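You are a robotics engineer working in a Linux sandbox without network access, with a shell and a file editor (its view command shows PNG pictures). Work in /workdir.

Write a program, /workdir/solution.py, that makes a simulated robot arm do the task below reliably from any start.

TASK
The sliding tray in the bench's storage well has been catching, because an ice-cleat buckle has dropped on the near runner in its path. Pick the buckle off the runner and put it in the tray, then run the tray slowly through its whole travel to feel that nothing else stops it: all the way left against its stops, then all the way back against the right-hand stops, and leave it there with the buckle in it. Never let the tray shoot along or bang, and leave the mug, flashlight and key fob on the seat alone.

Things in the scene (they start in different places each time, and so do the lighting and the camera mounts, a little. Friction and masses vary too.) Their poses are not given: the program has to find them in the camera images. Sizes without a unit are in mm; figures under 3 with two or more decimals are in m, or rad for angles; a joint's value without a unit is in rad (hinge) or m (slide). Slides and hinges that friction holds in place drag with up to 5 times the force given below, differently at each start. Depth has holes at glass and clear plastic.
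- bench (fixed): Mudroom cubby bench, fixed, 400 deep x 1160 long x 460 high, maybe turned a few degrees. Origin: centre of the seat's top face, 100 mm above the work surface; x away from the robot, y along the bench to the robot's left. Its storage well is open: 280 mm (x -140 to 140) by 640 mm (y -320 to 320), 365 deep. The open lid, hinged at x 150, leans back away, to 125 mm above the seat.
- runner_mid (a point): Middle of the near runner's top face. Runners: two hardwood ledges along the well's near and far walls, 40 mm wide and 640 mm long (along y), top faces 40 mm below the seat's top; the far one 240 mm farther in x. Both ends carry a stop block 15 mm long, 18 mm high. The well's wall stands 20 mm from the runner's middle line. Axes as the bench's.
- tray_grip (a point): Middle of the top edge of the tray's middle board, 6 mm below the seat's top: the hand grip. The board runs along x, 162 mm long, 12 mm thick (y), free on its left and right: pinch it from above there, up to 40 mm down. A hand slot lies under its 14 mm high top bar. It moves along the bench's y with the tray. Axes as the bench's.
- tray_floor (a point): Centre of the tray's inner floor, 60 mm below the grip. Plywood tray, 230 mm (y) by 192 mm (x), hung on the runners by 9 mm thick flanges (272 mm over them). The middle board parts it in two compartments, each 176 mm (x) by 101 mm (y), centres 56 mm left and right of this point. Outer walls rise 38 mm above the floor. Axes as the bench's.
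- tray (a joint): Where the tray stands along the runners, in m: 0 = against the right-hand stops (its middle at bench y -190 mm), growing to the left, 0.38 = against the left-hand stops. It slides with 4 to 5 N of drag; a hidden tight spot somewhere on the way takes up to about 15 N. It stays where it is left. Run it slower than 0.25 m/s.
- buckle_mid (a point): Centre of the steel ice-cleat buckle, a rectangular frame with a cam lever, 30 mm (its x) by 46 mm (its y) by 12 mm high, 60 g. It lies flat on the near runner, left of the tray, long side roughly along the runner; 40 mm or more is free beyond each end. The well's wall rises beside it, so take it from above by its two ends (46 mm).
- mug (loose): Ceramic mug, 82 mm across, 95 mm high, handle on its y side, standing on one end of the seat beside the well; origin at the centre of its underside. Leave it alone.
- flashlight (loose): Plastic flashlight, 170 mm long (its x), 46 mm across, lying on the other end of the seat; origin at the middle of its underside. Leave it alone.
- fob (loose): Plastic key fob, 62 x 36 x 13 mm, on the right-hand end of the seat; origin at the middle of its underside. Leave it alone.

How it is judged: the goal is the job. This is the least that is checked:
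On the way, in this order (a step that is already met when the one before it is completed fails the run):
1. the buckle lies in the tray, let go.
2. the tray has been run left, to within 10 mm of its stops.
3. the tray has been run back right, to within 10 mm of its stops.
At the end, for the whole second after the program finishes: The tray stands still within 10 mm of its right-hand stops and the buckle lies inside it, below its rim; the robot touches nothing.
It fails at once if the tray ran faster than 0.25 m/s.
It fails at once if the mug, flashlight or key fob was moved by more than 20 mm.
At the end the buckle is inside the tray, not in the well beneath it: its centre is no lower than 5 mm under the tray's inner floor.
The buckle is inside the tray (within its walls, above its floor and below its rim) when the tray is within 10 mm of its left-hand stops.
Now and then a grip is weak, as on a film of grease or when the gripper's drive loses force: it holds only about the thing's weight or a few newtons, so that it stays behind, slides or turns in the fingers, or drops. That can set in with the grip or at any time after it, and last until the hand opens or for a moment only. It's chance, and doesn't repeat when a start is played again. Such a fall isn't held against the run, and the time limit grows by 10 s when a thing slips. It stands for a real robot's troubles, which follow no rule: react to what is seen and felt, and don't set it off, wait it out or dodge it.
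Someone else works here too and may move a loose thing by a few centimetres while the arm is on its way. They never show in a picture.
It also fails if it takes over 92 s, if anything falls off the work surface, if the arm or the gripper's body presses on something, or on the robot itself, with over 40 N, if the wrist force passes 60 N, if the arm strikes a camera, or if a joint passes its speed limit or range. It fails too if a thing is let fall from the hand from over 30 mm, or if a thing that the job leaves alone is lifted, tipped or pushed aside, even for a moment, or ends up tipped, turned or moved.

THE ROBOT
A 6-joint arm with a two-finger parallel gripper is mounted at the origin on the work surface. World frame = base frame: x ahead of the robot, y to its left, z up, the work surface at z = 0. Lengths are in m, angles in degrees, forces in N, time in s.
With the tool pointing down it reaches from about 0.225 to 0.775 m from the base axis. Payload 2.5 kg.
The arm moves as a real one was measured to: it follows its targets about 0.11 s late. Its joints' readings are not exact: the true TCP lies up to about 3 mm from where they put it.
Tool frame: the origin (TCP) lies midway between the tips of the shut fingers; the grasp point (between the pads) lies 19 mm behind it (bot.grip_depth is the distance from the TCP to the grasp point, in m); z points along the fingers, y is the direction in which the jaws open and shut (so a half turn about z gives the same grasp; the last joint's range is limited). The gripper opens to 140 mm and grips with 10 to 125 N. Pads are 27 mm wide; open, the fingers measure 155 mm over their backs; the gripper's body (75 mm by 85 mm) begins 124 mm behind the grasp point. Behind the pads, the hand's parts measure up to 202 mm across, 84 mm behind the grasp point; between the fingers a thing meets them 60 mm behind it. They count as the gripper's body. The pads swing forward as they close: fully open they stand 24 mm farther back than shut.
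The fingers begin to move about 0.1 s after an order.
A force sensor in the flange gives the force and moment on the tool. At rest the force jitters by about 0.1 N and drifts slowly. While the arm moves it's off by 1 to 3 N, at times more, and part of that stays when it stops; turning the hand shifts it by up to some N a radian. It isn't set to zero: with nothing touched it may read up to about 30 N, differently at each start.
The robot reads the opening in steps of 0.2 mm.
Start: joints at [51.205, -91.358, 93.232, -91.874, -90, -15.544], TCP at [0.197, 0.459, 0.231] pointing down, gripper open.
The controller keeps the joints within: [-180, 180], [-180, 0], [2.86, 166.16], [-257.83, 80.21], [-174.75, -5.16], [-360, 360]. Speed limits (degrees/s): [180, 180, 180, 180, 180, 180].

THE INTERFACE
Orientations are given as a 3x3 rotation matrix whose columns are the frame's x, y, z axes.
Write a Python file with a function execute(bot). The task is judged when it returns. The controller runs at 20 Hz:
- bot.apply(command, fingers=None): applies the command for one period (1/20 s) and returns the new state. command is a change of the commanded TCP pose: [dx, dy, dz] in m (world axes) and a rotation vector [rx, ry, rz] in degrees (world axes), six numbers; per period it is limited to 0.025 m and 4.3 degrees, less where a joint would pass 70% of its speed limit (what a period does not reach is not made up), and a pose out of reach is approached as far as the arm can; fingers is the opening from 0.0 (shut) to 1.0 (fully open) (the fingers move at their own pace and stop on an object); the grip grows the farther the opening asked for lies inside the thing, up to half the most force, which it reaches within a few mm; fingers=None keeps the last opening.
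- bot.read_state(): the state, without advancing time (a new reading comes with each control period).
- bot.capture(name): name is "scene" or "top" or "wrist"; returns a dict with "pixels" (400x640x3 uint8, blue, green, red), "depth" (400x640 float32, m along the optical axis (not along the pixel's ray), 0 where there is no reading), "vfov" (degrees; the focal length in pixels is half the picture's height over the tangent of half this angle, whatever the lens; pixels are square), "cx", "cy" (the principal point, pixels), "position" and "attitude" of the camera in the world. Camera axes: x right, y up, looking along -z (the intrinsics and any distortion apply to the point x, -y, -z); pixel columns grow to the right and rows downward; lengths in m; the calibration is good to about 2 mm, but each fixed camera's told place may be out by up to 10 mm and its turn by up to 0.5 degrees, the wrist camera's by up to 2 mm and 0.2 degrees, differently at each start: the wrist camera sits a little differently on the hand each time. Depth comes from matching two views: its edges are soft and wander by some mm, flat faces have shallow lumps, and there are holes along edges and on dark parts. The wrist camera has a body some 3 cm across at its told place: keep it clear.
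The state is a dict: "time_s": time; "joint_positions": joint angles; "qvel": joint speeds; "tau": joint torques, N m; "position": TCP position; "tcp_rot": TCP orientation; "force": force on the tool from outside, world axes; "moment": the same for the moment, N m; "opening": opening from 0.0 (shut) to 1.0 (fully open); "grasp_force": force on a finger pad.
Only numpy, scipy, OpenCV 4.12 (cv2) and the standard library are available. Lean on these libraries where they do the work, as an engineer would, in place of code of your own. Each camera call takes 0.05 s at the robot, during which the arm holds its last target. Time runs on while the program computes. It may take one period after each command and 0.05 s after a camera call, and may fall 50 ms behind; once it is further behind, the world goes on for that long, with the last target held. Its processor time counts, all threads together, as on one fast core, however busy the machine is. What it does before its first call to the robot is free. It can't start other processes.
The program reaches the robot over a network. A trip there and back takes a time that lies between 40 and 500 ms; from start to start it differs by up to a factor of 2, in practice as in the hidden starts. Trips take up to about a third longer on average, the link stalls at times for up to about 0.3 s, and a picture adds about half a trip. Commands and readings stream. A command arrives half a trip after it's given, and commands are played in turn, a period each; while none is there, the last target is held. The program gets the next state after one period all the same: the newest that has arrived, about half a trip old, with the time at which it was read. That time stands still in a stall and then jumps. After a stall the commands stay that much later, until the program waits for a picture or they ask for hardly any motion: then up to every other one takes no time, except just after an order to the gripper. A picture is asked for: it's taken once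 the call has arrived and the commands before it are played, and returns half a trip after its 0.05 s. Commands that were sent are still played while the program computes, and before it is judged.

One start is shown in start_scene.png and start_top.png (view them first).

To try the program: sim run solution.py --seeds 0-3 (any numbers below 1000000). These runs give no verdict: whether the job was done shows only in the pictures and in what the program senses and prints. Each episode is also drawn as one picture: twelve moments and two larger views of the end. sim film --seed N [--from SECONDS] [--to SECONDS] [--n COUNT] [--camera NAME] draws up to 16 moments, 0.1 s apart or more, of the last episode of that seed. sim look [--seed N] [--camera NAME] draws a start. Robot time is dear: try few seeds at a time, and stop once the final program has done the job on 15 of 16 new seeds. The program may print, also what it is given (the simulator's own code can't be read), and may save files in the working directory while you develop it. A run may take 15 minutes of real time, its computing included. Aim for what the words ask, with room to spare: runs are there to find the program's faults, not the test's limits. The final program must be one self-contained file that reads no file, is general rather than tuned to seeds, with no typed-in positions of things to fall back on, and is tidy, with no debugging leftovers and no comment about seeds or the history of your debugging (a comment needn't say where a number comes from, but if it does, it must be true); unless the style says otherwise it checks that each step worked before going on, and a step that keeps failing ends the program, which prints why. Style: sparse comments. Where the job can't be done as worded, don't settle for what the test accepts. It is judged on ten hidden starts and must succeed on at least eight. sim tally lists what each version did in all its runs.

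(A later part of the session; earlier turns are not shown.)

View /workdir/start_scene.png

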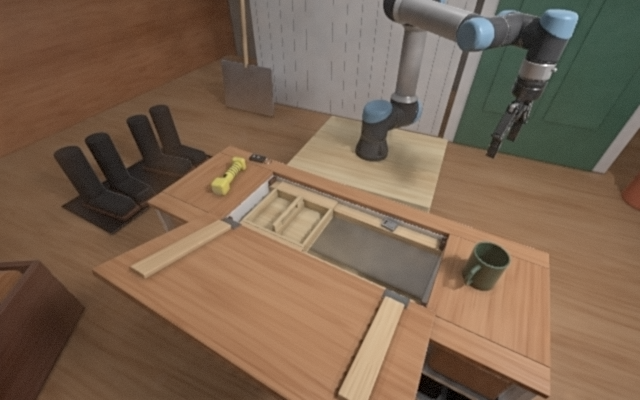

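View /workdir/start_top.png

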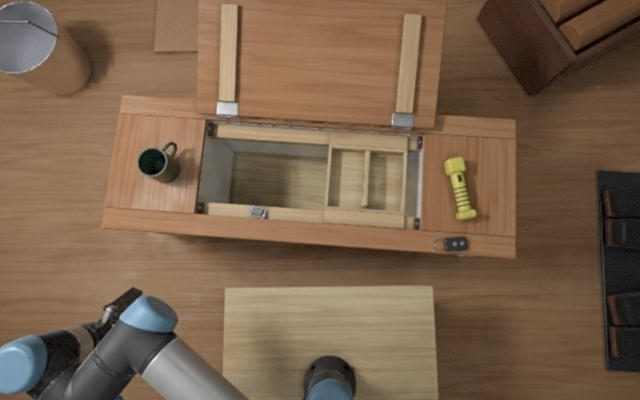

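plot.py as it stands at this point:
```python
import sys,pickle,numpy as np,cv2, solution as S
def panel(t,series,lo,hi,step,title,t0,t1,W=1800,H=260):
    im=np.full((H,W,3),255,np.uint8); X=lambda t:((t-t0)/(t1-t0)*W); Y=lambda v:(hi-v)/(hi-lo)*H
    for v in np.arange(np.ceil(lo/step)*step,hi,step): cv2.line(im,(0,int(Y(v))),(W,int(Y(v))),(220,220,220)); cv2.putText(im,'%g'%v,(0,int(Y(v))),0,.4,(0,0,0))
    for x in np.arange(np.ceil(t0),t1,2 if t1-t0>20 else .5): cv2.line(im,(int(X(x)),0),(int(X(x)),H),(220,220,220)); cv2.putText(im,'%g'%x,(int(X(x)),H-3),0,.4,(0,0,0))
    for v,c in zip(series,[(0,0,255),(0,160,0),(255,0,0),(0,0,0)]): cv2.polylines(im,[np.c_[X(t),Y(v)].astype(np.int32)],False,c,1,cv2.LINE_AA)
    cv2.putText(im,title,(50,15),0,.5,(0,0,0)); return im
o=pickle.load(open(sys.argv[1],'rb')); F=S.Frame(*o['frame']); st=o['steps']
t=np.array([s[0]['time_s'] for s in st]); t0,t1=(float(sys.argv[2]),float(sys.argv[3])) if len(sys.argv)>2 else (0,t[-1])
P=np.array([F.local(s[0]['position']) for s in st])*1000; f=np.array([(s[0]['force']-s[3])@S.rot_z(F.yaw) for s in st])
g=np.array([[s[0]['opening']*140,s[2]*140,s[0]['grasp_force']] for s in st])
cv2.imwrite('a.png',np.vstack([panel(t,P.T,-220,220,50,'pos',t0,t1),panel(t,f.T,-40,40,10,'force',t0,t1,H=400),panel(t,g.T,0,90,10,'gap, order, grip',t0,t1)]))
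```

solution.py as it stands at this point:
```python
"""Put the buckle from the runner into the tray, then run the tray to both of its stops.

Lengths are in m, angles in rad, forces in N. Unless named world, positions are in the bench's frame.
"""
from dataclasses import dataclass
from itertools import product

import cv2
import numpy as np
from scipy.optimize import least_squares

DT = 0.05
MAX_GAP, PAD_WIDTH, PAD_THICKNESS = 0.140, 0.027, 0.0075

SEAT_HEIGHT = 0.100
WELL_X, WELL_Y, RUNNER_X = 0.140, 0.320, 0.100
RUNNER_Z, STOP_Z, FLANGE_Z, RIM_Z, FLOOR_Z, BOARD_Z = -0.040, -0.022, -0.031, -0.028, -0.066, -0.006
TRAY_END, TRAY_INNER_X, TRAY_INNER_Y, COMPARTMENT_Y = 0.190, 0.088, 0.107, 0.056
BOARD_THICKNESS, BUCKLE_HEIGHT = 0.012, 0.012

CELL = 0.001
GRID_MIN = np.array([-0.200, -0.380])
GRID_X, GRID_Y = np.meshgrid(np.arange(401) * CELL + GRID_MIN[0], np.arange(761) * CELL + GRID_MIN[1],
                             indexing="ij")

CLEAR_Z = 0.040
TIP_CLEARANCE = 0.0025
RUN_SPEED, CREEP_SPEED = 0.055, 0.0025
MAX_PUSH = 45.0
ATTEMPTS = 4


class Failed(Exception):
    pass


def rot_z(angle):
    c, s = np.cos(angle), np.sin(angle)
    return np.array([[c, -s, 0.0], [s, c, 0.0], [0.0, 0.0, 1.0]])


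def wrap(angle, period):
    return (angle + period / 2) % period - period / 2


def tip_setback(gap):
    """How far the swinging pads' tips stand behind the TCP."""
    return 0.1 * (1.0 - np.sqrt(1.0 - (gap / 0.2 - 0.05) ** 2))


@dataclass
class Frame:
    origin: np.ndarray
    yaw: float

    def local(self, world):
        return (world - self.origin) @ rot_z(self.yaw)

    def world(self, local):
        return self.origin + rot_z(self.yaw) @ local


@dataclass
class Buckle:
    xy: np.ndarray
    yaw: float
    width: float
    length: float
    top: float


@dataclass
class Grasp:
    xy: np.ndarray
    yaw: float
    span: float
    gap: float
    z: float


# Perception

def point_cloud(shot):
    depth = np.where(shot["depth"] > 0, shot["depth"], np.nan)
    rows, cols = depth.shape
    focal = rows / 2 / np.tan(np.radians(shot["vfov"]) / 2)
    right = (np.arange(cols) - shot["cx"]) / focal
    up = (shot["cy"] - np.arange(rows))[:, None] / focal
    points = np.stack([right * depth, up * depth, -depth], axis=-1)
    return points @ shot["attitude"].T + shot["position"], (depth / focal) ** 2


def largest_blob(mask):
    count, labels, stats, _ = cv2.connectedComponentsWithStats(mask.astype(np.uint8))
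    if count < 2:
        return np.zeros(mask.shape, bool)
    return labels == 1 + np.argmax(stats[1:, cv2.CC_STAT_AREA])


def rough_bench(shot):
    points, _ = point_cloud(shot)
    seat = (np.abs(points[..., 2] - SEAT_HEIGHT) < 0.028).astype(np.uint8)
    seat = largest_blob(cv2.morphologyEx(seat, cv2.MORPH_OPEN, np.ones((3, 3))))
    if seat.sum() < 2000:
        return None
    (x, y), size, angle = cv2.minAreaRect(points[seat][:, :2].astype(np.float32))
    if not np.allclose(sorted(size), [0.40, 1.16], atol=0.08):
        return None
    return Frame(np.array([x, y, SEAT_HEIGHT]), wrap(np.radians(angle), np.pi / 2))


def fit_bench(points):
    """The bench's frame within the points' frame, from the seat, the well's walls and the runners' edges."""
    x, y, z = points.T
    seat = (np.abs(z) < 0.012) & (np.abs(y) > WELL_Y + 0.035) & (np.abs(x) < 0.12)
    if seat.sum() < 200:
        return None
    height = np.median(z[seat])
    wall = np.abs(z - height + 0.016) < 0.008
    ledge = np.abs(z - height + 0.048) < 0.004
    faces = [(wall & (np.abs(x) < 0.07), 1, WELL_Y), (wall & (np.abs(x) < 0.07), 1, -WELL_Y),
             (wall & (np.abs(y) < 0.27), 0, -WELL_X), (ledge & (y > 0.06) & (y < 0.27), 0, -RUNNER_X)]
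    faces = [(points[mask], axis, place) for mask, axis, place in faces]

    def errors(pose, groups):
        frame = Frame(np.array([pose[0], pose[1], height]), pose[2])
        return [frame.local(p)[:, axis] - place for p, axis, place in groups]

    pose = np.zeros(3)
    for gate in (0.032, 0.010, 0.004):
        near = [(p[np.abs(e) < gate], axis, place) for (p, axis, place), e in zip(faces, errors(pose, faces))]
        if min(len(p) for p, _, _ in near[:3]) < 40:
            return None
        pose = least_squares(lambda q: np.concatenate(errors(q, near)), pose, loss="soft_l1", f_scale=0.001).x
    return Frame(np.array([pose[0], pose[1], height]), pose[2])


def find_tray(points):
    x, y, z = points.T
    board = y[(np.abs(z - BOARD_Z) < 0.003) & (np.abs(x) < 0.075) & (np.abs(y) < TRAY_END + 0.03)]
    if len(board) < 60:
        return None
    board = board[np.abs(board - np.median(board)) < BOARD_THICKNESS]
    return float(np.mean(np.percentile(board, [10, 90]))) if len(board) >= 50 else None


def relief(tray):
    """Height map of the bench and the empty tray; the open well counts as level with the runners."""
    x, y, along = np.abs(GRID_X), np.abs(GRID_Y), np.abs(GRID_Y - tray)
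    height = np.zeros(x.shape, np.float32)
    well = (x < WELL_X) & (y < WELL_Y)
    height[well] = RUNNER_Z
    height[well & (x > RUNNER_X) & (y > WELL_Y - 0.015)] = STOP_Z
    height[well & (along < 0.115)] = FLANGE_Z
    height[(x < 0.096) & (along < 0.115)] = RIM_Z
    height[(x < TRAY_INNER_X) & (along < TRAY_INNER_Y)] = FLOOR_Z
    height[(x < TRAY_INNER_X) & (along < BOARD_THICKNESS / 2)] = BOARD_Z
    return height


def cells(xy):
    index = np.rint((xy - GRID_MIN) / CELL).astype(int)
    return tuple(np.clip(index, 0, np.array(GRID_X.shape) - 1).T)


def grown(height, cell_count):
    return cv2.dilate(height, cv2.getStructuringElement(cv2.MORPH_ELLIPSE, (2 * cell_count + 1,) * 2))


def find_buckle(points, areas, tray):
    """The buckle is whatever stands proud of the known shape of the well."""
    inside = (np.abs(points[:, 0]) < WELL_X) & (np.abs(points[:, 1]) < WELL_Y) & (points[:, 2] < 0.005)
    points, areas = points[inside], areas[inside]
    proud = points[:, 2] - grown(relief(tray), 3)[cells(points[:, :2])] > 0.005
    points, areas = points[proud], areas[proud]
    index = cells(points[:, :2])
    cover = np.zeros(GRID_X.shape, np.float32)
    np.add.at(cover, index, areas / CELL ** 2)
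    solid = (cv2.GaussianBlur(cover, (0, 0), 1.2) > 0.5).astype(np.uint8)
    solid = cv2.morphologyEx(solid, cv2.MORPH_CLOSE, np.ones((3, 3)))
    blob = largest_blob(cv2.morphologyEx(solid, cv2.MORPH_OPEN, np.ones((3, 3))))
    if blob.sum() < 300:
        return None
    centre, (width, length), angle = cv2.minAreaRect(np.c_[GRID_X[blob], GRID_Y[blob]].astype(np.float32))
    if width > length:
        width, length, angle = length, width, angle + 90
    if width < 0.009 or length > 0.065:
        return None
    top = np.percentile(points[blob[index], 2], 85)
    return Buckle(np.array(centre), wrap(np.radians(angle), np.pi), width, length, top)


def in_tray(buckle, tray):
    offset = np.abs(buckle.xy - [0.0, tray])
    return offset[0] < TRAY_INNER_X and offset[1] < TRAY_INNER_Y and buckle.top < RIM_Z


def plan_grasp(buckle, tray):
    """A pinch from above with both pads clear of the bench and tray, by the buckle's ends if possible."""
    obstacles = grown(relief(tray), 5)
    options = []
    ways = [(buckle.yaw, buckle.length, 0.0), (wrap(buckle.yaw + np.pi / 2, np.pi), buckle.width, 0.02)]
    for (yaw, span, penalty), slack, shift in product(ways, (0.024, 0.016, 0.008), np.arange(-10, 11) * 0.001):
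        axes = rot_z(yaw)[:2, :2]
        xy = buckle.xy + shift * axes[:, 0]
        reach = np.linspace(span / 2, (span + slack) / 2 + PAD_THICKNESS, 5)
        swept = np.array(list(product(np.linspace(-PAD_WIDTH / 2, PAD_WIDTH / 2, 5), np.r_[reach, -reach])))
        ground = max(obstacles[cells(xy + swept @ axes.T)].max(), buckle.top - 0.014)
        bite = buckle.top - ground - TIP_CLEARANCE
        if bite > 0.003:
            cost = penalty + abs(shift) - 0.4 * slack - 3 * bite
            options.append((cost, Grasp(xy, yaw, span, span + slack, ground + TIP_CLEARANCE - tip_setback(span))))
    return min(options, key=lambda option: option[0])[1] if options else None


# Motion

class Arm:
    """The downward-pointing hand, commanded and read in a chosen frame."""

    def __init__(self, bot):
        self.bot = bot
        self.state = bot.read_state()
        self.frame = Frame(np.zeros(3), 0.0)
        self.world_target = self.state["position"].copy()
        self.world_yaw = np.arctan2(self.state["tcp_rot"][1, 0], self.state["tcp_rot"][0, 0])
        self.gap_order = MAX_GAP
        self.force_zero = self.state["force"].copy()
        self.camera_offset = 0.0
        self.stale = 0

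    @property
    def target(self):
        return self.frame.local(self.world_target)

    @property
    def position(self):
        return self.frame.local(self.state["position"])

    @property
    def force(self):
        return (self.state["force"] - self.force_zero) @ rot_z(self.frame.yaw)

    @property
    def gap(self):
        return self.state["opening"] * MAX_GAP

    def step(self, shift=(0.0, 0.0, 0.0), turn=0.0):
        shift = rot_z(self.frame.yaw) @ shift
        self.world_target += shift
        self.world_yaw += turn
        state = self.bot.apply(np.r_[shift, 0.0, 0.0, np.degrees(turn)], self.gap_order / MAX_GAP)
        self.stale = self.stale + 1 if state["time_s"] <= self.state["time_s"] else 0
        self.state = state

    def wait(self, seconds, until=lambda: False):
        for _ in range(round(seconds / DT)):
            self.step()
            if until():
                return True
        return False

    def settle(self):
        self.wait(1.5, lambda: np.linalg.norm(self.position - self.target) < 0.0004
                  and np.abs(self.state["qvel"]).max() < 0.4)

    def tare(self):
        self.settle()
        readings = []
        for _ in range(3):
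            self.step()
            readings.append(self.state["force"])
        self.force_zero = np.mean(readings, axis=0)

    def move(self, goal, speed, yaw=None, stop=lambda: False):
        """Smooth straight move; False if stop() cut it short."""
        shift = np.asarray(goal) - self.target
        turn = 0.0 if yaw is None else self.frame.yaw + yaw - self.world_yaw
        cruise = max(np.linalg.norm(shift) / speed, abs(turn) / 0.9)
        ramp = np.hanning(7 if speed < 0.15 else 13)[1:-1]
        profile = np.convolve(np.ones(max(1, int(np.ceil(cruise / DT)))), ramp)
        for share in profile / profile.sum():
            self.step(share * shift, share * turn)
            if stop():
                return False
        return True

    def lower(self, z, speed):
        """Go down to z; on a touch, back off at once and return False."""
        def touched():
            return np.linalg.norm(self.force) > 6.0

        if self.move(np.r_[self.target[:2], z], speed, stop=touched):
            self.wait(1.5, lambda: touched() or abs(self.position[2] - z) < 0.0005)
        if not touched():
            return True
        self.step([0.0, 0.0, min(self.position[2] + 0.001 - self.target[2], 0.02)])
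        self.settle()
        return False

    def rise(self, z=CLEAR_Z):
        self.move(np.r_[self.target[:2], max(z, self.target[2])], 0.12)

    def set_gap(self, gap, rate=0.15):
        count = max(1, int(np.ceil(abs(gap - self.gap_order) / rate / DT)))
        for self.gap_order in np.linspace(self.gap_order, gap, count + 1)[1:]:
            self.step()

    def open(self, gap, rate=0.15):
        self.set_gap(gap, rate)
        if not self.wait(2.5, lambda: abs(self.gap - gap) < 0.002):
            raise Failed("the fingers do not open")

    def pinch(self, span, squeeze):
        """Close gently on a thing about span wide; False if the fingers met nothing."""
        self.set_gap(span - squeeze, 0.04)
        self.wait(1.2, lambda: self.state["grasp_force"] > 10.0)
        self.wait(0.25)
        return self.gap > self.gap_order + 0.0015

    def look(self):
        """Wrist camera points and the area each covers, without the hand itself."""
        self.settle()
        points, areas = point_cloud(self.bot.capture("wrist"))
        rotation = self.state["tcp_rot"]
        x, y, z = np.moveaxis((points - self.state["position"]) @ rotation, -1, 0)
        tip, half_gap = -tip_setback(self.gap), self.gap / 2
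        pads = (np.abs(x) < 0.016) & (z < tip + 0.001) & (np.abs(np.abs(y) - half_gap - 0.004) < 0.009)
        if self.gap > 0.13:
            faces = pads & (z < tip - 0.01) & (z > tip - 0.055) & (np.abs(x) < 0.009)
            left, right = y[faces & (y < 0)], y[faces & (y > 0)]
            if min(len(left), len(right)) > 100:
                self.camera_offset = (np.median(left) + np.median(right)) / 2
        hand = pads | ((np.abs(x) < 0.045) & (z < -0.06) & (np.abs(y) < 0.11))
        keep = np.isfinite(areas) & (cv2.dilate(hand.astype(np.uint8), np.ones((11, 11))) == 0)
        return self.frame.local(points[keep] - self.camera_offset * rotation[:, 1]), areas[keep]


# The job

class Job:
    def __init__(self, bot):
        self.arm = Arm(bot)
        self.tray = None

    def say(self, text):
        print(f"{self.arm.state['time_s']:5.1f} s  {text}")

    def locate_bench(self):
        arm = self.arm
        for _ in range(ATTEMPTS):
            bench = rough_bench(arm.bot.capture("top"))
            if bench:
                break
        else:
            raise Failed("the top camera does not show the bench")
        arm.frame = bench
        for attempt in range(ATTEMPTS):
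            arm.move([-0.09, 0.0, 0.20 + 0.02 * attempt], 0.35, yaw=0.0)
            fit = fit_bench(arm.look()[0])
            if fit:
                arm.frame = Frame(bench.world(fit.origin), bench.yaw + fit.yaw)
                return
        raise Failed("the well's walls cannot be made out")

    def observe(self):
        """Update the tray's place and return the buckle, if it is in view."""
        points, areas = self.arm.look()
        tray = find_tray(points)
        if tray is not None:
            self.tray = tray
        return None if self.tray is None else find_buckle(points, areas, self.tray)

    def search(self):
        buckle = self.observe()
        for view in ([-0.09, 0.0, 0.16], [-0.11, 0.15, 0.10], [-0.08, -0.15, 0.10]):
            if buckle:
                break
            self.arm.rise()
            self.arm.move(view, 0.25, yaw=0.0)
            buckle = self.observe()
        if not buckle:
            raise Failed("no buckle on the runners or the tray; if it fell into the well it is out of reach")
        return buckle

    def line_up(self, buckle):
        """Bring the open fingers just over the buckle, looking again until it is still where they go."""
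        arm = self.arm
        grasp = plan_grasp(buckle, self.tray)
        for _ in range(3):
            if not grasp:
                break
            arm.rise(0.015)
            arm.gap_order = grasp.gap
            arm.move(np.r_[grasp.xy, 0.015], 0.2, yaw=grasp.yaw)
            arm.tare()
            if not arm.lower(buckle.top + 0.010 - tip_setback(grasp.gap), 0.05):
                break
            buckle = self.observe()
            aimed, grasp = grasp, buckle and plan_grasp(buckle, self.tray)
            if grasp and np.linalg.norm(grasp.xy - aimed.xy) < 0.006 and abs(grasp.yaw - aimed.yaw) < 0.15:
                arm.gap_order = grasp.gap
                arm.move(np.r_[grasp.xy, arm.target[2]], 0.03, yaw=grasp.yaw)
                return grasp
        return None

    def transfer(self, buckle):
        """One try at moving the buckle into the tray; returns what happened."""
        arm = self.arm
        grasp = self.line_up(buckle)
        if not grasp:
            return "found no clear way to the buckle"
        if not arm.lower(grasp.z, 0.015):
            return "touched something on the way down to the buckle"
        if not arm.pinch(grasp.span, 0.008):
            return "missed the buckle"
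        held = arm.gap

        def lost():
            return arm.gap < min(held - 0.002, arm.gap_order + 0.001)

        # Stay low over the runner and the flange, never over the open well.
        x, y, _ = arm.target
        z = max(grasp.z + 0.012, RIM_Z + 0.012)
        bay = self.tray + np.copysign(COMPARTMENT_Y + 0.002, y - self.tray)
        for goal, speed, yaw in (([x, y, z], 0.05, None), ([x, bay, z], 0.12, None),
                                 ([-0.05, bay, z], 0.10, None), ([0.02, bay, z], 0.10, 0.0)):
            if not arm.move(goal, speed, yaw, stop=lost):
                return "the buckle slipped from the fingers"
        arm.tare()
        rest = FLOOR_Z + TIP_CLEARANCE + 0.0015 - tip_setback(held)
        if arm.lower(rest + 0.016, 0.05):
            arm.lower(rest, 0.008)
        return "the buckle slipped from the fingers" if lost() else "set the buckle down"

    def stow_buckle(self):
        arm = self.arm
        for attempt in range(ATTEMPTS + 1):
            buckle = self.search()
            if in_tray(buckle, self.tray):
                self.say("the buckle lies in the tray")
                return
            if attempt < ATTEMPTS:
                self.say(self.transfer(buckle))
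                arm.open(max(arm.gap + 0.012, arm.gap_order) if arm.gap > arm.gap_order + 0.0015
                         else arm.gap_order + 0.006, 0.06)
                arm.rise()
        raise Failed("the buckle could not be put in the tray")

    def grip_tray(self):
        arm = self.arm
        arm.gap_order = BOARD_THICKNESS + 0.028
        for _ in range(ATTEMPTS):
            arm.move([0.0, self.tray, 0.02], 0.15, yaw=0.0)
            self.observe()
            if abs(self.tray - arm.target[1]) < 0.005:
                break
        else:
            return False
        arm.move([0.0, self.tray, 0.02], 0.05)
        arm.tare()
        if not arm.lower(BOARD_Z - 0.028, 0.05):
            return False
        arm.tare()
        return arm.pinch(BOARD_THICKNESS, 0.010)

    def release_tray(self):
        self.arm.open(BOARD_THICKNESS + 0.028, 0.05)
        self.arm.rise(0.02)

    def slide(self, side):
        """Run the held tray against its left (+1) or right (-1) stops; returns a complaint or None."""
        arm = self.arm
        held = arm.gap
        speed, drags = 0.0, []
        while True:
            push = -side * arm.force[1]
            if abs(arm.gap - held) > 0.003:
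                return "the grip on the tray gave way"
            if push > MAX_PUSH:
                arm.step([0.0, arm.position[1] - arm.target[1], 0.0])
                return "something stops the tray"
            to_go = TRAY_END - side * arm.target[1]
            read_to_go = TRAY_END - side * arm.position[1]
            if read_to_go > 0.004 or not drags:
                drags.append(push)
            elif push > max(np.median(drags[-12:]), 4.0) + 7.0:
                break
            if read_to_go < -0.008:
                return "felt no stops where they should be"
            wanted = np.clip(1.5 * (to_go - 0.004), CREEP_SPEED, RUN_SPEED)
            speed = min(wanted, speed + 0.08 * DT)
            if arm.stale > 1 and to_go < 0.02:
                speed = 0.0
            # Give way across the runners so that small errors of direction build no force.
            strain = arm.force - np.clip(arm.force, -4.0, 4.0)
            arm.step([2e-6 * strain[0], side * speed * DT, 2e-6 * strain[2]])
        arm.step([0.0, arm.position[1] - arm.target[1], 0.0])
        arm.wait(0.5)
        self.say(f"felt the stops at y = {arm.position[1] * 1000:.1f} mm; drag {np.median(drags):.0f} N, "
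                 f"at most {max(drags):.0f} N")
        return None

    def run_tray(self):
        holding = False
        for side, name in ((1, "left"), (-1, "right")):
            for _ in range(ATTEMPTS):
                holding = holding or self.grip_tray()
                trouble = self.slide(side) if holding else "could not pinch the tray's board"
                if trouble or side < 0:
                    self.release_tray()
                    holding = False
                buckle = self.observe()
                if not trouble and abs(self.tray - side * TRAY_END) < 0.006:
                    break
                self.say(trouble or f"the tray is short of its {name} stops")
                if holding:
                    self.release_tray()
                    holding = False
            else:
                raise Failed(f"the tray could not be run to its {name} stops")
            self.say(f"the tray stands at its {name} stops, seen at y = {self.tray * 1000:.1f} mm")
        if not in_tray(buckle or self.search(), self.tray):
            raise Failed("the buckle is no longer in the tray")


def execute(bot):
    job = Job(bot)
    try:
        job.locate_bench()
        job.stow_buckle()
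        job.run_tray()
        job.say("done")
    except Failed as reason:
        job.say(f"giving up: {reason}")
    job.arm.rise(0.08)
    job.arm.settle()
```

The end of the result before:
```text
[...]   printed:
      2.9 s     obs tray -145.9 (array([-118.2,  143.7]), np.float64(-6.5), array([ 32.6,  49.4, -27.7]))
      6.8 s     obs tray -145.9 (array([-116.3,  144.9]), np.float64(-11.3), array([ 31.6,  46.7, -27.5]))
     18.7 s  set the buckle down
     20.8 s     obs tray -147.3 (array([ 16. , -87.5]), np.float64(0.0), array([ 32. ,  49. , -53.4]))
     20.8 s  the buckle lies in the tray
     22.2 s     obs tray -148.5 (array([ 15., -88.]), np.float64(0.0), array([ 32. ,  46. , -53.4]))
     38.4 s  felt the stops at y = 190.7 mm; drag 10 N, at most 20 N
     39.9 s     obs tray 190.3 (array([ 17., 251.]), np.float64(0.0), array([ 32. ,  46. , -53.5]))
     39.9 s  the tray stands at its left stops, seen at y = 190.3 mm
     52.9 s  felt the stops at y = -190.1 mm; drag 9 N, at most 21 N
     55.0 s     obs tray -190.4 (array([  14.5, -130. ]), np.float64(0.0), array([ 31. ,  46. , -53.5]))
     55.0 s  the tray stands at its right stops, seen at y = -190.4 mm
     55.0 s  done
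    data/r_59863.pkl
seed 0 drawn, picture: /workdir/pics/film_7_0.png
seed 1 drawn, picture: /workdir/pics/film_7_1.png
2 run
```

```bash
cd /workdir; python3 plot.py data/r_59863.pkl; cp a.png b.png; python3 plot.py data/r_60352.pkl
```

View /workdir/a.png

View /workdir/b.png

View /workdir/pics/film_7_0.png

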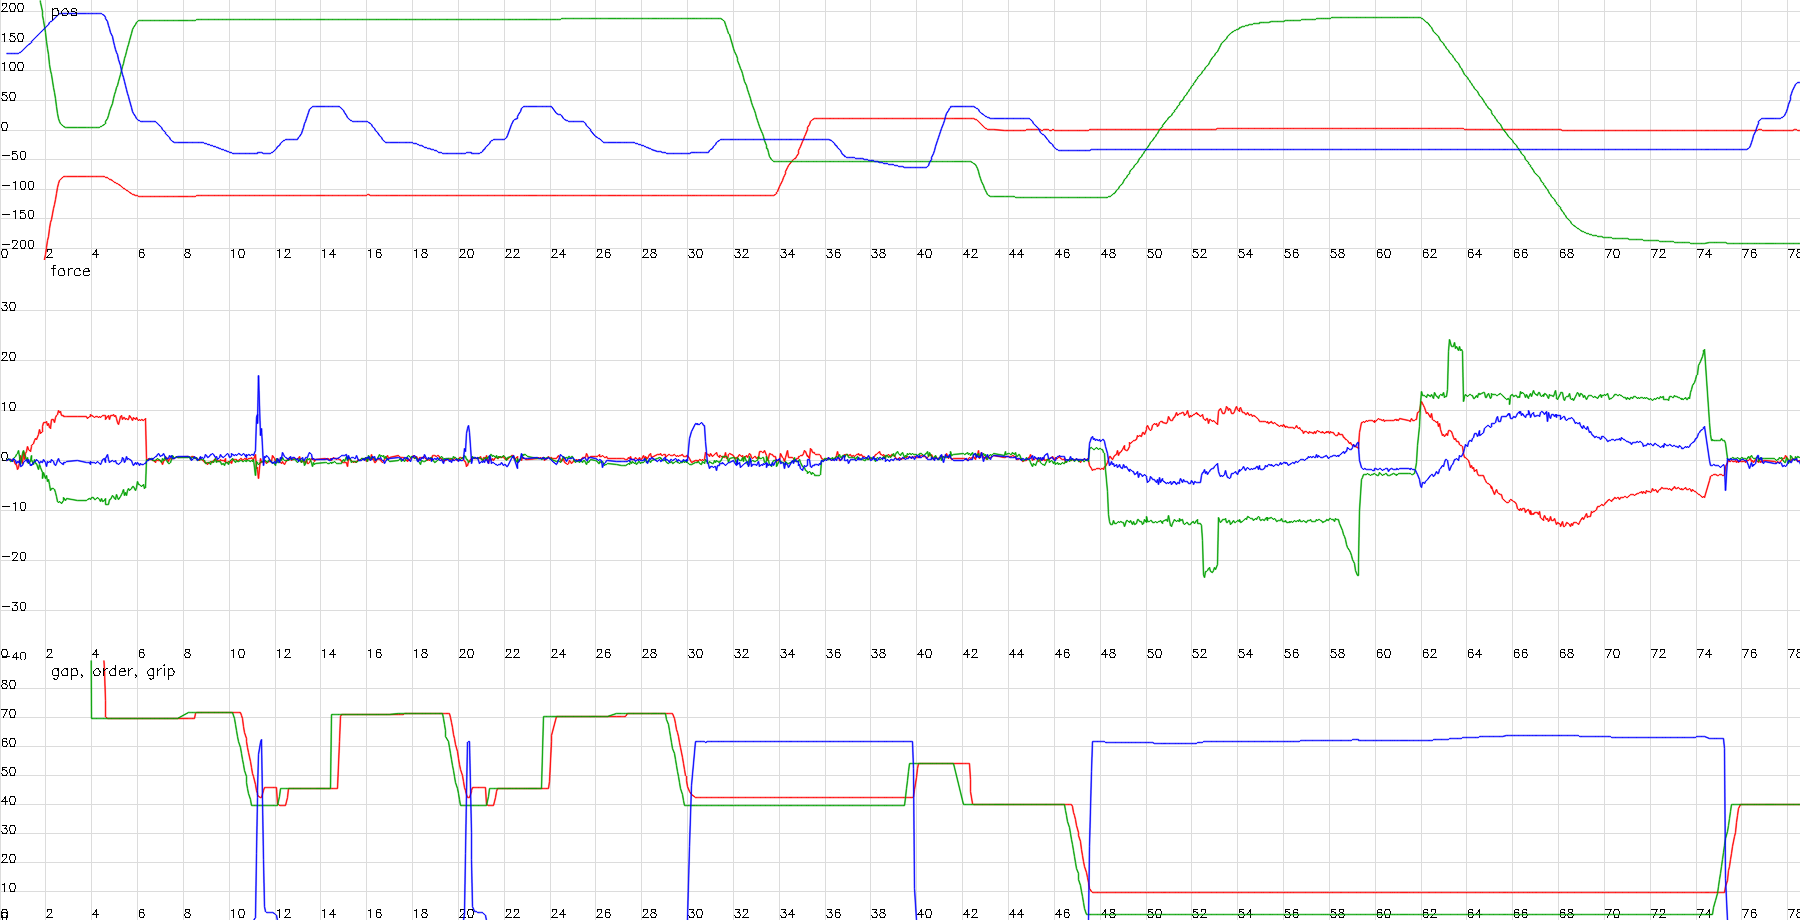

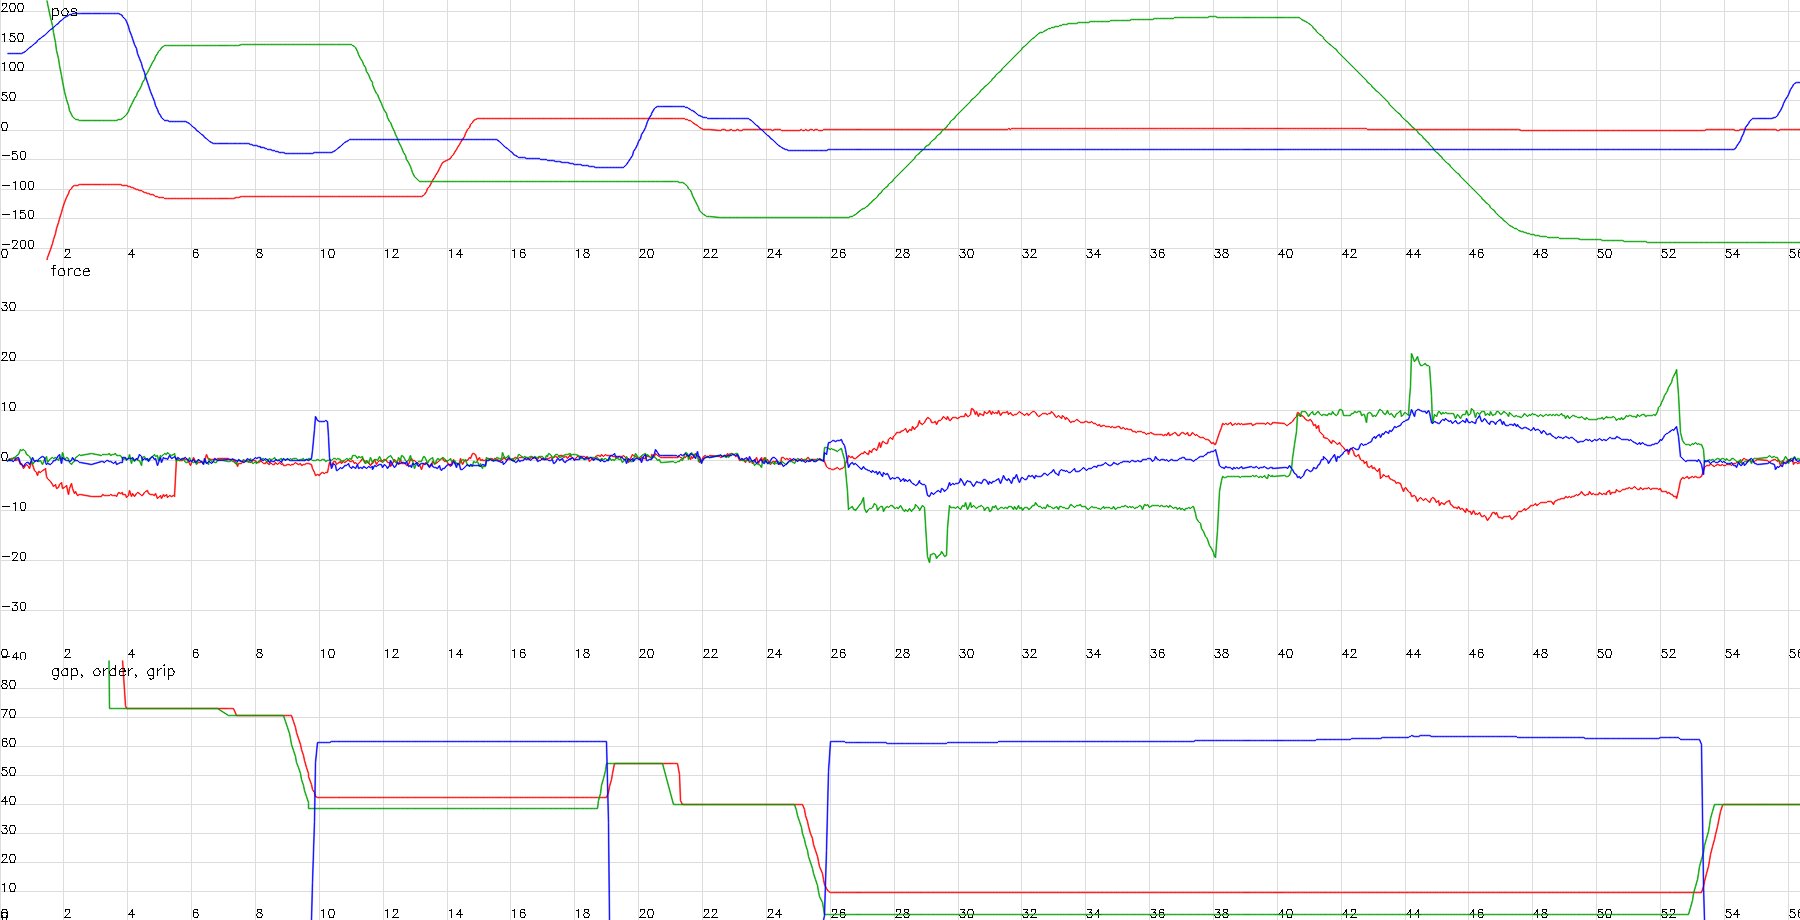

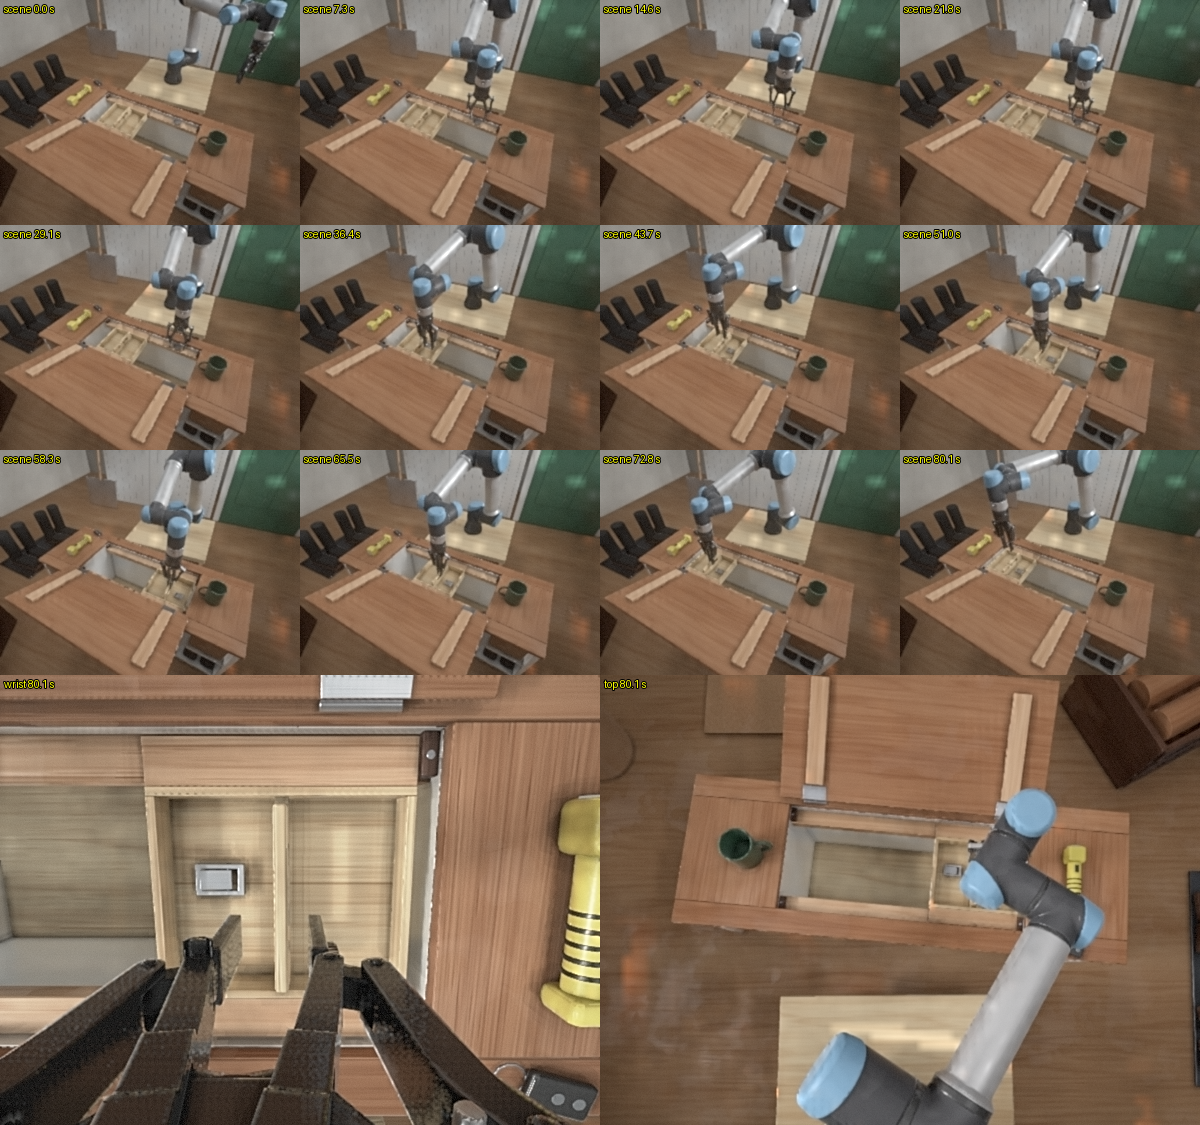

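```bash
cd /workdir; cat > off2.py <<'E'
import pickle,sys,numpy as np, solution as S
class Bot:
    def __init__(s,c): s.c=c
    def read_state(s): return s.c['s']
    def capture(s,n): return s.c
    def apply(s,*a): return s.c['s']
for f in sys.argv[1:]:
    o=pickle.load(open(f,'rb')); print(f,o['off'])
    for n,c in o['shots']:
        if n!='wrist': continue
        a=S.Arm(Bot(c)); a.frame=S.Frame(*o['frame']); a.camera_offset=o['off']; P,A=a.look(); x,y,z=P.T; h=a.position
        r=[]
        for yy in (-0.1,0,0.1):
            m=(abs(y-h[1]-yy)<0.05)&(abs(y)<0.3)
            w=m&(abs(z+0.014)<0.008)&(abs(x+0.14)<0.008); l=m&(abs(z+0.048)<0.004)&(abs(x+0.1)<0.008); s=m&(abs(z)<0.006)&(abs(x+0.165)<0.015)
            r.append([w.sum(),np.median(x[w]+0.14)*1e3 if w.any() else 99,np.median(x[l]+.1)*1e3 if l.any() else 99,np.median(z[s])*1e3 if s.any() else 99])
        print((h*1000).round(),np.round(r,1).tolist())
    st=o['steps']; t=np.array([s[0]['time_s'] for s in st]); g=np.array([s[0]['opening']*140 for s in st]); k=(t>3)&(t<5.2); print(np.c_[t,g][k][::1].round(2).tolist())
E
python3 off2.py data/r_*
```

```text
data/r_59863.pkl -8.31468393398399e-05
[-93.  17. 197.] [[260.0, 0.2, 5.1, -0.0], [265.0, 0.2, -0.9, -0.2], [240.0, 0.6, -1.1, -0.3]]
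[-93.  17. 198.] [[239.0, 0.5, 2.6, -0.1], [271.0, 0.6, -1.2, -0.1], [240.0, -0.0, -1.0, -0.4]]
[-115.  143.  -23.] [[998.0, 1.7, 1.3, -0.5], [1022.0, 1.4, 1.3, -0.7], [0.0, 99.0, 1.6, -0.7]]
[ 20. -88.  40.] [[532.0, 0.4, 99.0, -0.4], [0.0, 99.0, 99.0, 99.0], [0.0, 99.0, -0.2, 99.0]]
[   0. -147.   20.] [[439.0, -0.1, -1.1, -0.4], [10.0, -1.9, 99.0, 99.0], [0.0, 99.0, 99.0, 99.0]]
[  2. 191. -34.] [[0.0, 99.0, 1.8, 99.0], [0.0, 99.0, 99.0, 99.0], [0.0, 99.0, 99.0, 99.0]]
[   0. -191.   20.] [[462.0, -0.3, 99.0, -0.1], [9.0, -1.3, 99.0, 99.0], [0.0, 99.0, 99.0, 99.0]]
[[3.17, 139.94], [3.22, 139.94], [3.27, 139.94], [3.32, 139.94], [3.37, 139.94], [3.42, 139.94], [3.47, 139.94], [3.52, 139.94], [3.57, 139.94], [3.61, 139.94], [3.66, 135.95], [3.72, 119.69], [3.78, 107.24], [3.82, 94.79], [3.84, 90.64], [3.92, 74.2], [3.96, 73.37], [4.02, 73.37], [4.07, 73.37], [4.12, 73.37], [4.16, 73.37], [4.22, 73.37], [4.27, 73.37], [4.32, 73.37], [4.37, 73.37], [4.42, 73.37], [4.47, 73.37], [4.52, 73.37], [4.57, 73.37], [4.62, 73.37], [4.66, 73.37], [4.72, 73.37], [4.78, 73.37], [4.82, 73.37], [4.88, 73.37], [4.92, 73.37], [4.97, 73.37], [5.02, 73.37], [5.07, 73.37], [5.12, 73.37], [5.17, 73.37]]
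data/r_60352.pkl 0.0018972966843465791
[-78.   5. 198.] [[219.0, 0.3, 99.0, -0.0], [272.0, -0.5, -0.7, 0.1], [255.0, -0.0, -0.2, 0.1]]
[-78.   5. 198.] [[221.0, 0.5, 99.0, 0.0], [290.0, -0.6, -0.3, 0.0], [262.0, -0.1, -1.1, 0.0]]
[-112.  186.  -21.] [[154.0, 2.2, 2.2, -0.1], [978.0, 2.3, 1.6, -0.1], [538.0, 1.9, 1.8, 0.1]]
[-111.  187.   40.] [[212.0, 2.0, 1.8, -0.2], [363.0, 2.0, 1.6, 0.0], [447.0, 1.8, 1.1, 0.2]]
[-110.  188.  -22.] [[64.0, 2.7, 2.2, -0.1], [1109.0, 2.2, 2.0, -0.0], [537.0, 1.9, 2.2, 0.1]]
[-111.  187.   40.] [[229.0, 1.9, 2.0, -0.1], [332.0, 1.9, 1.9, 0.0], [437.0, 2.0, 1.4, 0.1]]
[-111.  188.  -21.] [[148.0, 2.0, 2.5, -0.1], [999.0, 2.0, 1.7, -0.1], [488.0, 2.1, 1.9, 0.0]]
[ 20. -54.  40.] [[534.0, 0.1, 99.0, -0.1], [0.0, 99.0, 99.0, 99.0], [0.0, 99.0, -0.0, 99.0]]
[   0. -113.   20.] [[445.0, -0.6, -0.9, 0.1], [3.0, -0.3, 99.0, 99.0], [0.0, 99.0, 99.0, 99.0]]
[  2. 190. -34.] [[0.0, 99.0, 1.7, 99.0], [0.0, 99.0, 99.0, 99.0], [0.0, 99.0, 99.0, 99.0]]
[  -0. -191.   20.] [[461.0, -1.3, 99.0, 0.1], [1.0, -1.0, 99.0, 99.0], [0.0, 99.0, 99.0, 99.0]]
[[3.37, 139.94], [3.78, 139.94], [3.82, 139.94], [3.89, 139.94], [3.93, 139.94], [3.96, 139.94], [4.01, 139.94], [4.09, 139.94], [4.14, 139.94], [4.18, 139.94], [4.25, 139.94], [4.29, 139.94], [4.34, 135.95], [4.38, 125.99], [4.43, 113.54], [4.49, 98.94], [4.54, 86.49], [4.58, 76.03], [4.62, 70.55], [4.69, 69.72], [4.74, 69.72], [4.79, 69.72], [4.83, 69.72], [4.89, 69.72], [4.95, 69.72], [5.0, 69.72], [5.04, 69.72], [5.08, 69.72], [5.11, 69.72], [5.16, 69.72]]
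```

```bash
cd /workdir; python3 - <<'E'
s=open('solution.py').read()
def rep(a,b):
    global s
    assert s.count(a)==1,a
    s=s.replace(a,b)
def between(a,b,new):
    global s
    i=s.index(a); j=s.index(b,i); s=s[:i]+new+s[j:]
rep("RUN_SPEED, CREEP_SPEED = 0.055, 0.0025\nMAX_PUSH = 45.0\nATTEMPTS = 4","BOARD_GAP = BOARD_THICKNESS + 0.028\nRUN_SPEED, CREEP_SPEED, RUN_ACCELERATION = 0.050, 0.003, 0.06\nFIRM_GRIP, TOUCH, MAX_PUSH = 25.0, 6.0, 45.0\nATTEMPTS = 5")
rep("BOARD_THICKNESS, BUCKLE_HEIGHT = 0.012, 0.012","BOARD_THICKNESS = 0.012")
rep("< 0.0004\n","< 0.001\n")
rep("np.linalg.norm(self.force) > 6.0","np.linalg.norm(self.force) > TOUCH")
rep("def find_tray(points):",'''def local_drift(points, y):
    """How far the near wall and the seat beside y appear from where the bench's frame puts them."""
    x, _, z = points[np.abs(points[:, 1] - y) < 0.12].T
    wall = x[(np.abs(x + WELL_X) < 0.007) & (np.abs(z + 0.012) < 0.006)]
    seat = z[(np.abs(x + WELL_X + 0.025) < 0.015) & (np.abs(z) < 0.007)]
    if min(len(wall), len(seat)) < 100:
        return np.zeros(3)
    return np.array([np.median(wall) + WELL_X, 0.0, np.median(seat)])


def find_tray(points):''')
between("    def pinch(self","    def look(self",'''    def pinch(self, span):
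        """Close gently on a thing about span wide, afresh if the grip is weak; False if it never holds."""
        opened = self.gap_order
        for _ in range(3):
            self.set_gap(max(span - 0.014, 0.0), 0.05)
            self.wait(0.8, lambda: self.state["grasp_force"] > FIRM_GRIP)
            self.wait(0.2)
            if self.state["grasp_force"] > FIRM_GRIP:
                return True
            empty = self.gap < self.gap_order + 0.002
            self.open(opened, 0.08)
            if empty:
                break
        return False

''')
rep('''        points, areas = self.arm.look()
        tray = find_tray(points)
''','''        arm = self.arm
        points, areas = arm.look()
        drift = local_drift(points, arm.target[1])
        arm.frame = Frame(arm.frame.world(drift), arm.frame.yaw)
        points -= drift
        tray = find_tray(points)
''')
rep('"""Update the tray\'s place and','"""Update the places of the bench and the tray, and')
rep("arm.move(np.r_[grasp.xy, 0.015], 0.2, yaw=grasp.yaw)","arm.move(np.r_[grasp.xy + OFF_WALL, 0.015], 0.2, yaw=grasp.yaw)")
rep("TIP_CLEARANCE = 0.0025\n","TIP_CLEARANCE = 0.0025\nOFF_WALL = np.array([0.003, 0.0])\n")
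between("        if not arm.pinch(grasp.span","    def grip_tray",'''        if not arm.pinch(grasp.span):
            return "got no firm hold of the buckle"
        delivered = self.carry(grasp)
        arm.open(grasp.span + 0.008, 0.06)
        return "set the buckle down" if delivered else "the buckle slipped from the fingers"

    def carry(self, grasp):
        arm = self.arm
        held = arm.gap

        def lost():
            return arm.gap < held - 0.002 and arm.state["grasp_force"] < 1.0

        # Stay low over the runner and the flange, never over the open well.
        x, y = grasp.xy + OFF_WALL
        z = max(grasp.z, RIM_Z) + 0.012
        bay = self.tray + np.copysign(COMPARTMENT_Y + 0.002, y - self.tray)
        for goal, speed, yaw in (([x, y, z], 0.05, None), ([x, bay, z], 0.12, None),
                                 ([0.02, bay, z], 0.12, 0.0)):
            if not arm.move(goal, speed, yaw, stop=lost):
                return False
        arm.tare()
        if lost():
            return False
        rest = FLOOR_Z + TIP_CLEARANCE + 0.0015 - tip_setback(held)
        if not arm.lower(rest + 0.016, 0.05, stop=lost):
            arm.tare()
        if not lost():
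            arm.lower(rest, 0.009, stop=lost)
        return not lost()

    def stow_buckle(self):
        for attempt in range(ATTEMPTS + 1):
            buckle = self.search()
            if in_tray(buckle, self.tray):
                self.say("the buckle lies in the tray")
                return
            if attempt == ATTEMPTS:
                raise Failed("the buckle could not be put in the tray")
            if plan_grasp(buckle, self.tray) is None and self.tray > 0.01 - TRAY_END:
                self.say("no room for the fingers: moving the tray aside")
                if self.grip_tray():
                    self.slide(-1)
                self.release_tray()
                self.arm.move([-0.10, buckle.xy[1], CLEAR_Z], 0.2)
            else:
                self.say(self.transfer(buckle))
            self.arm.rise()
            self.arm.open(0.08, 0.25)

''')
between("    def lower(self","        if not touched():\n            return True",'''    def lower(self, z, speed, stop=lambda: False):
        """Go down to z; on a touch or on stop(), back off at once and return False."""
        def touched():
            return np.linalg.norm(self.force) > TOUCH or stop()

        if self.move(np.r_[self.target[:2], z], speed, stop=touched):
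            self.wait(1.5, lambda: touched() or abs(self.position[2] - z) < 0.0005)
''')
rep("arm.gap_order = BOARD_THICKNESS + 0.028","arm.gap_order = BOARD_GAP")
rep("self.arm.open(BOARD_THICKNESS + 0.028, 0.05)","self.arm.open(max(BOARD_GAP, self.arm.gap + 0.006), 0.06)")
rep("arm.lower(BOARD_Z - 0.028, 0.05)","arm.lower(RIM_Z - 0.002, 0.05)")
rep("        arm.tare()\n        return arm.pinch(BOARD_THICKNESS, 0.010)","        return arm.pinch(BOARD_THICKNESS)")
between("            wanted = np.clip(1.5","            if arm.stale > 1",'''            braking = np.sqrt(CREEP_SPEED ** 2 + RUN_ACCELERATION * max(to_go - 0.005, 0.0))
            speed = min(RUN_SPEED, braking, speed + RUN_ACCELERATION * DT)
''')
rep("np.clip(arm.force, -4.0, 4.0)","np.clip(arm.force, -3.0, 3.0)")
rep("[2e-6 * strain[0], side * speed * DT, 2e-6 * strain[2]]","np.array([1e-4 * strain[0], side * speed, 5e-5 * strain[2]]) * DT")
rep('''            if abs(arm.gap - held) > 0.003:
''','''            if arm.gap > held + 0.004:
                arm.gap_order = arm.gap
''')
open('solution.py','w').write(s)
E
cat solution.py tail.py > dev.py; sim run dev.py --seeds 2-5
```

```text
seed 2: ran (54.99 s)
  peaks (forces smoothed over 0.04 s; joint_speed as a share of its limit): {'wrist_N': 22.9, 'joint_speed': 0.27}
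  printed:
      3.0 s     obs tray -127.0 (array([-120.5,   97. ]), np.float64(0.0), array([ 31. ,  48. , -27.7]))
      7.0 s     obs tray -127.0 (array([-119.8,   97.5]), np.float64(1.7), array([ 31.5,  48.6, -26.9]))
     18.3 s  set the buckle down
     20.0 s     obs tray -127.3 (array([ 18.5, -69.5]), np.float64(0.0), array([ 31. ,  47. , -53.1]))
     20.0 s  the buckle lies in the tray
     21.6 s     obs tray -128.5 (array([ 18. , -69.5]), np.float64(0.0), array([ 32. ,  47. , -53.3]))
     36.3 s  felt the stops at y = 191.0 mm; drag 12 N, at most 24 N
     37.6 s     obs tray 190.3 (array([ 20.5, 249. ]), np.float64(0.0), array([ 31. ,  46. , -53.4]))
     37.6 s  the tray stands at its left stops, seen at y = 190.3 mm
     50.2 s  felt the stops at y = -190.0 mm; drag 12 N, at most 24 N
     52.2 s     obs tray -190.5 (array([  17.8, -132.3]), np.float64(2.0), array([ 32.2,  47.9, -53.3]))
     52.2 s  the tray stands at its right stops, seen at y = -190.5 mm
     52.2 s  done
    data/r_58811.pkl
seed 3: ran (54.35 s)
  peaks (forces smoothed over 0.04 s; joint_speed as a share of its limit): {'wrist_N': 20.48, 'joint_speed': 0.28}
  printed:
      3.1 s     obs tray -161.5 (array([-119.3,  111.4]), np.float64(-8.5), array([ 32.3,  48.4, -27.3]))
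      7.1 s     obs tray -161.5 (array([-119.3,  111.5]), np.float64(-7.6), array([ 31.3,  47.6, -26.9]))
     19.0 s  set the buckle down
     20.6 s     obs tray -162.8 (array([  15. , -102.5]), np.float64(0.0), array([ 32. ,  47. , -52.5]))
     20.6 s  the buckle lies in the tray
     22.1 s     obs tray -164.2 (array([  17. , -104.5]), np.float64(0.0), array([ 32. ,  47. , -53.3]))
     37.0 s  felt the stops at y = 190.3 mm; drag 7 N, at most 18 N
     37.2 s     obs tray 190.2 (array([ 19.5, 249.5]), np.float64(0.0), array([ 31. ,  45. , -53.5]))
     37.2 s  the tray stands at its left stops, seen at y = 190.2 mm
     49.4 s  felt the stops at y = -190.5 mm; drag 6 N, at most 18 N
     51.5 s     obs tray -190.7 (array([  16.5, -131. ]), np.float64(0.0), array([ 31. ,  48. , -53.1]))
     51.5 s  the tray stands at its right stops, seen at y = -190.7 mm
     51.5 s  done
    data/r_58196.pkl
seed 4: ran (55.6 s)
  peaks (forces smoothed over 0.04 s; joint_speed as a share of its limit): {'wrist_N': 25.47, 'joint_speed': 0.25}
  printed:
      3.1 s     obs tray -126.2 (array([-117.5,  112. ]), np.float64(0.0), array([ 33. ,  48. , -27.2]))
      7.1 s     obs tray -126.2 (array([-117.9,  114. ]), np.float64(2.6), array([ 31.1,  47.2, -26.9]))
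     18.7 s  set the buckle down
     20.3 s     obs tray -127.1 (array([ 18.6, -68.1]), np.float64(-2.0), array([ 32.7,  48.3, -52.5]))
     20.3 s  the buckle lies in the tray
     21.8 s     obs tray -128.6 (array([ 18.5, -68.8]), np.float64(-1.5), array([ 32.2,  46.4, -52.9]))
     36.4 s  felt the stops at y = 190.3 mm; drag 13 N, at most 24 N
     38.0 s     obs tray 189.8 (array([ 21.5, 249. ]), np.float64(0.0), array([ 31. ,  46. , -52.8]))
     38.0 s  the tray stands at its left stops, seen at y = 189.8 mm
     50.7 s  felt the stops at y = -190.5 mm; drag 12 N, at most 24 N
     52.7 s     obs tray -191.0 (array([  17.8, -130.8]), np.float64(-1.9), array([ 31.7,  46.3, -52.7]))
     52.7 s  the tray stands at its right stops, seen at y = -191.0 mm
     52.7 s  done
    data/r_61876.pkl
seed 5: ran (56.24 s)
  peaks (forces smoothed over 0.04 s; joint_speed as a share of its limit): {'wrist_N': 22.91, 'joint_speed': 0.25}
  printed:
      2.9 s     obs tray -163.7 (array([-121. ,   95.3]), np.float64(10.3), array([ 32.5,  48. , -27.1]))
      6.8 s     obs tray -163.7 (array([-119.3,   97.1]), np.float64(8.7), array([ 31.2,  47.7, -26.8]))
     18.6 s  set the buckle down
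     20.1 s     obs tray -164.9 (array([  13.1, -105.9]), np.float64(5.2), array([ 33.7,  47. , -52.4]))
     20.1 s  the buckle lies in the tray
     21.6 s     obs tray -166.7 (array([  14. , -106.5]), np.float64(0.0), array([ 34. ,  47. , -52.9]))
     37.2 s  felt the stops at y = 191.0 mm; drag 11 N, at most 22 N
     38.7 s     obs tray 190.3 (array([ 15.5, 249.7]), np.float64(2.9), array([ 31.1,  46.3, -52.8]))
     38.7 s  the tray stands at its left stops, seen at y = 190.3 mm
     51.2 s  felt the stops at y = -189.9 mm; drag 11 N, at most 22 N
     53.2 s     obs tray -190.3 (array([  12.8, -130.9]), np.float64(4.4), array([ 33.4,  47.2, -52.8]))
     53.2 s  the tray stands at its right stops, seen at y = -190.3 mm
     53.2 s  done
    data/r_61396.pkl
seed 2 drawn, picture: /workdir/pics/film_11_2.png
seed 3 drawn, picture: /workdir/pics/film_11_3.png
seed 4 drawn, picture: /workdir/pics/film_11_4.png
seed 5 drawn, picture: /workdir/pics/film_11_5.png
4 run
```

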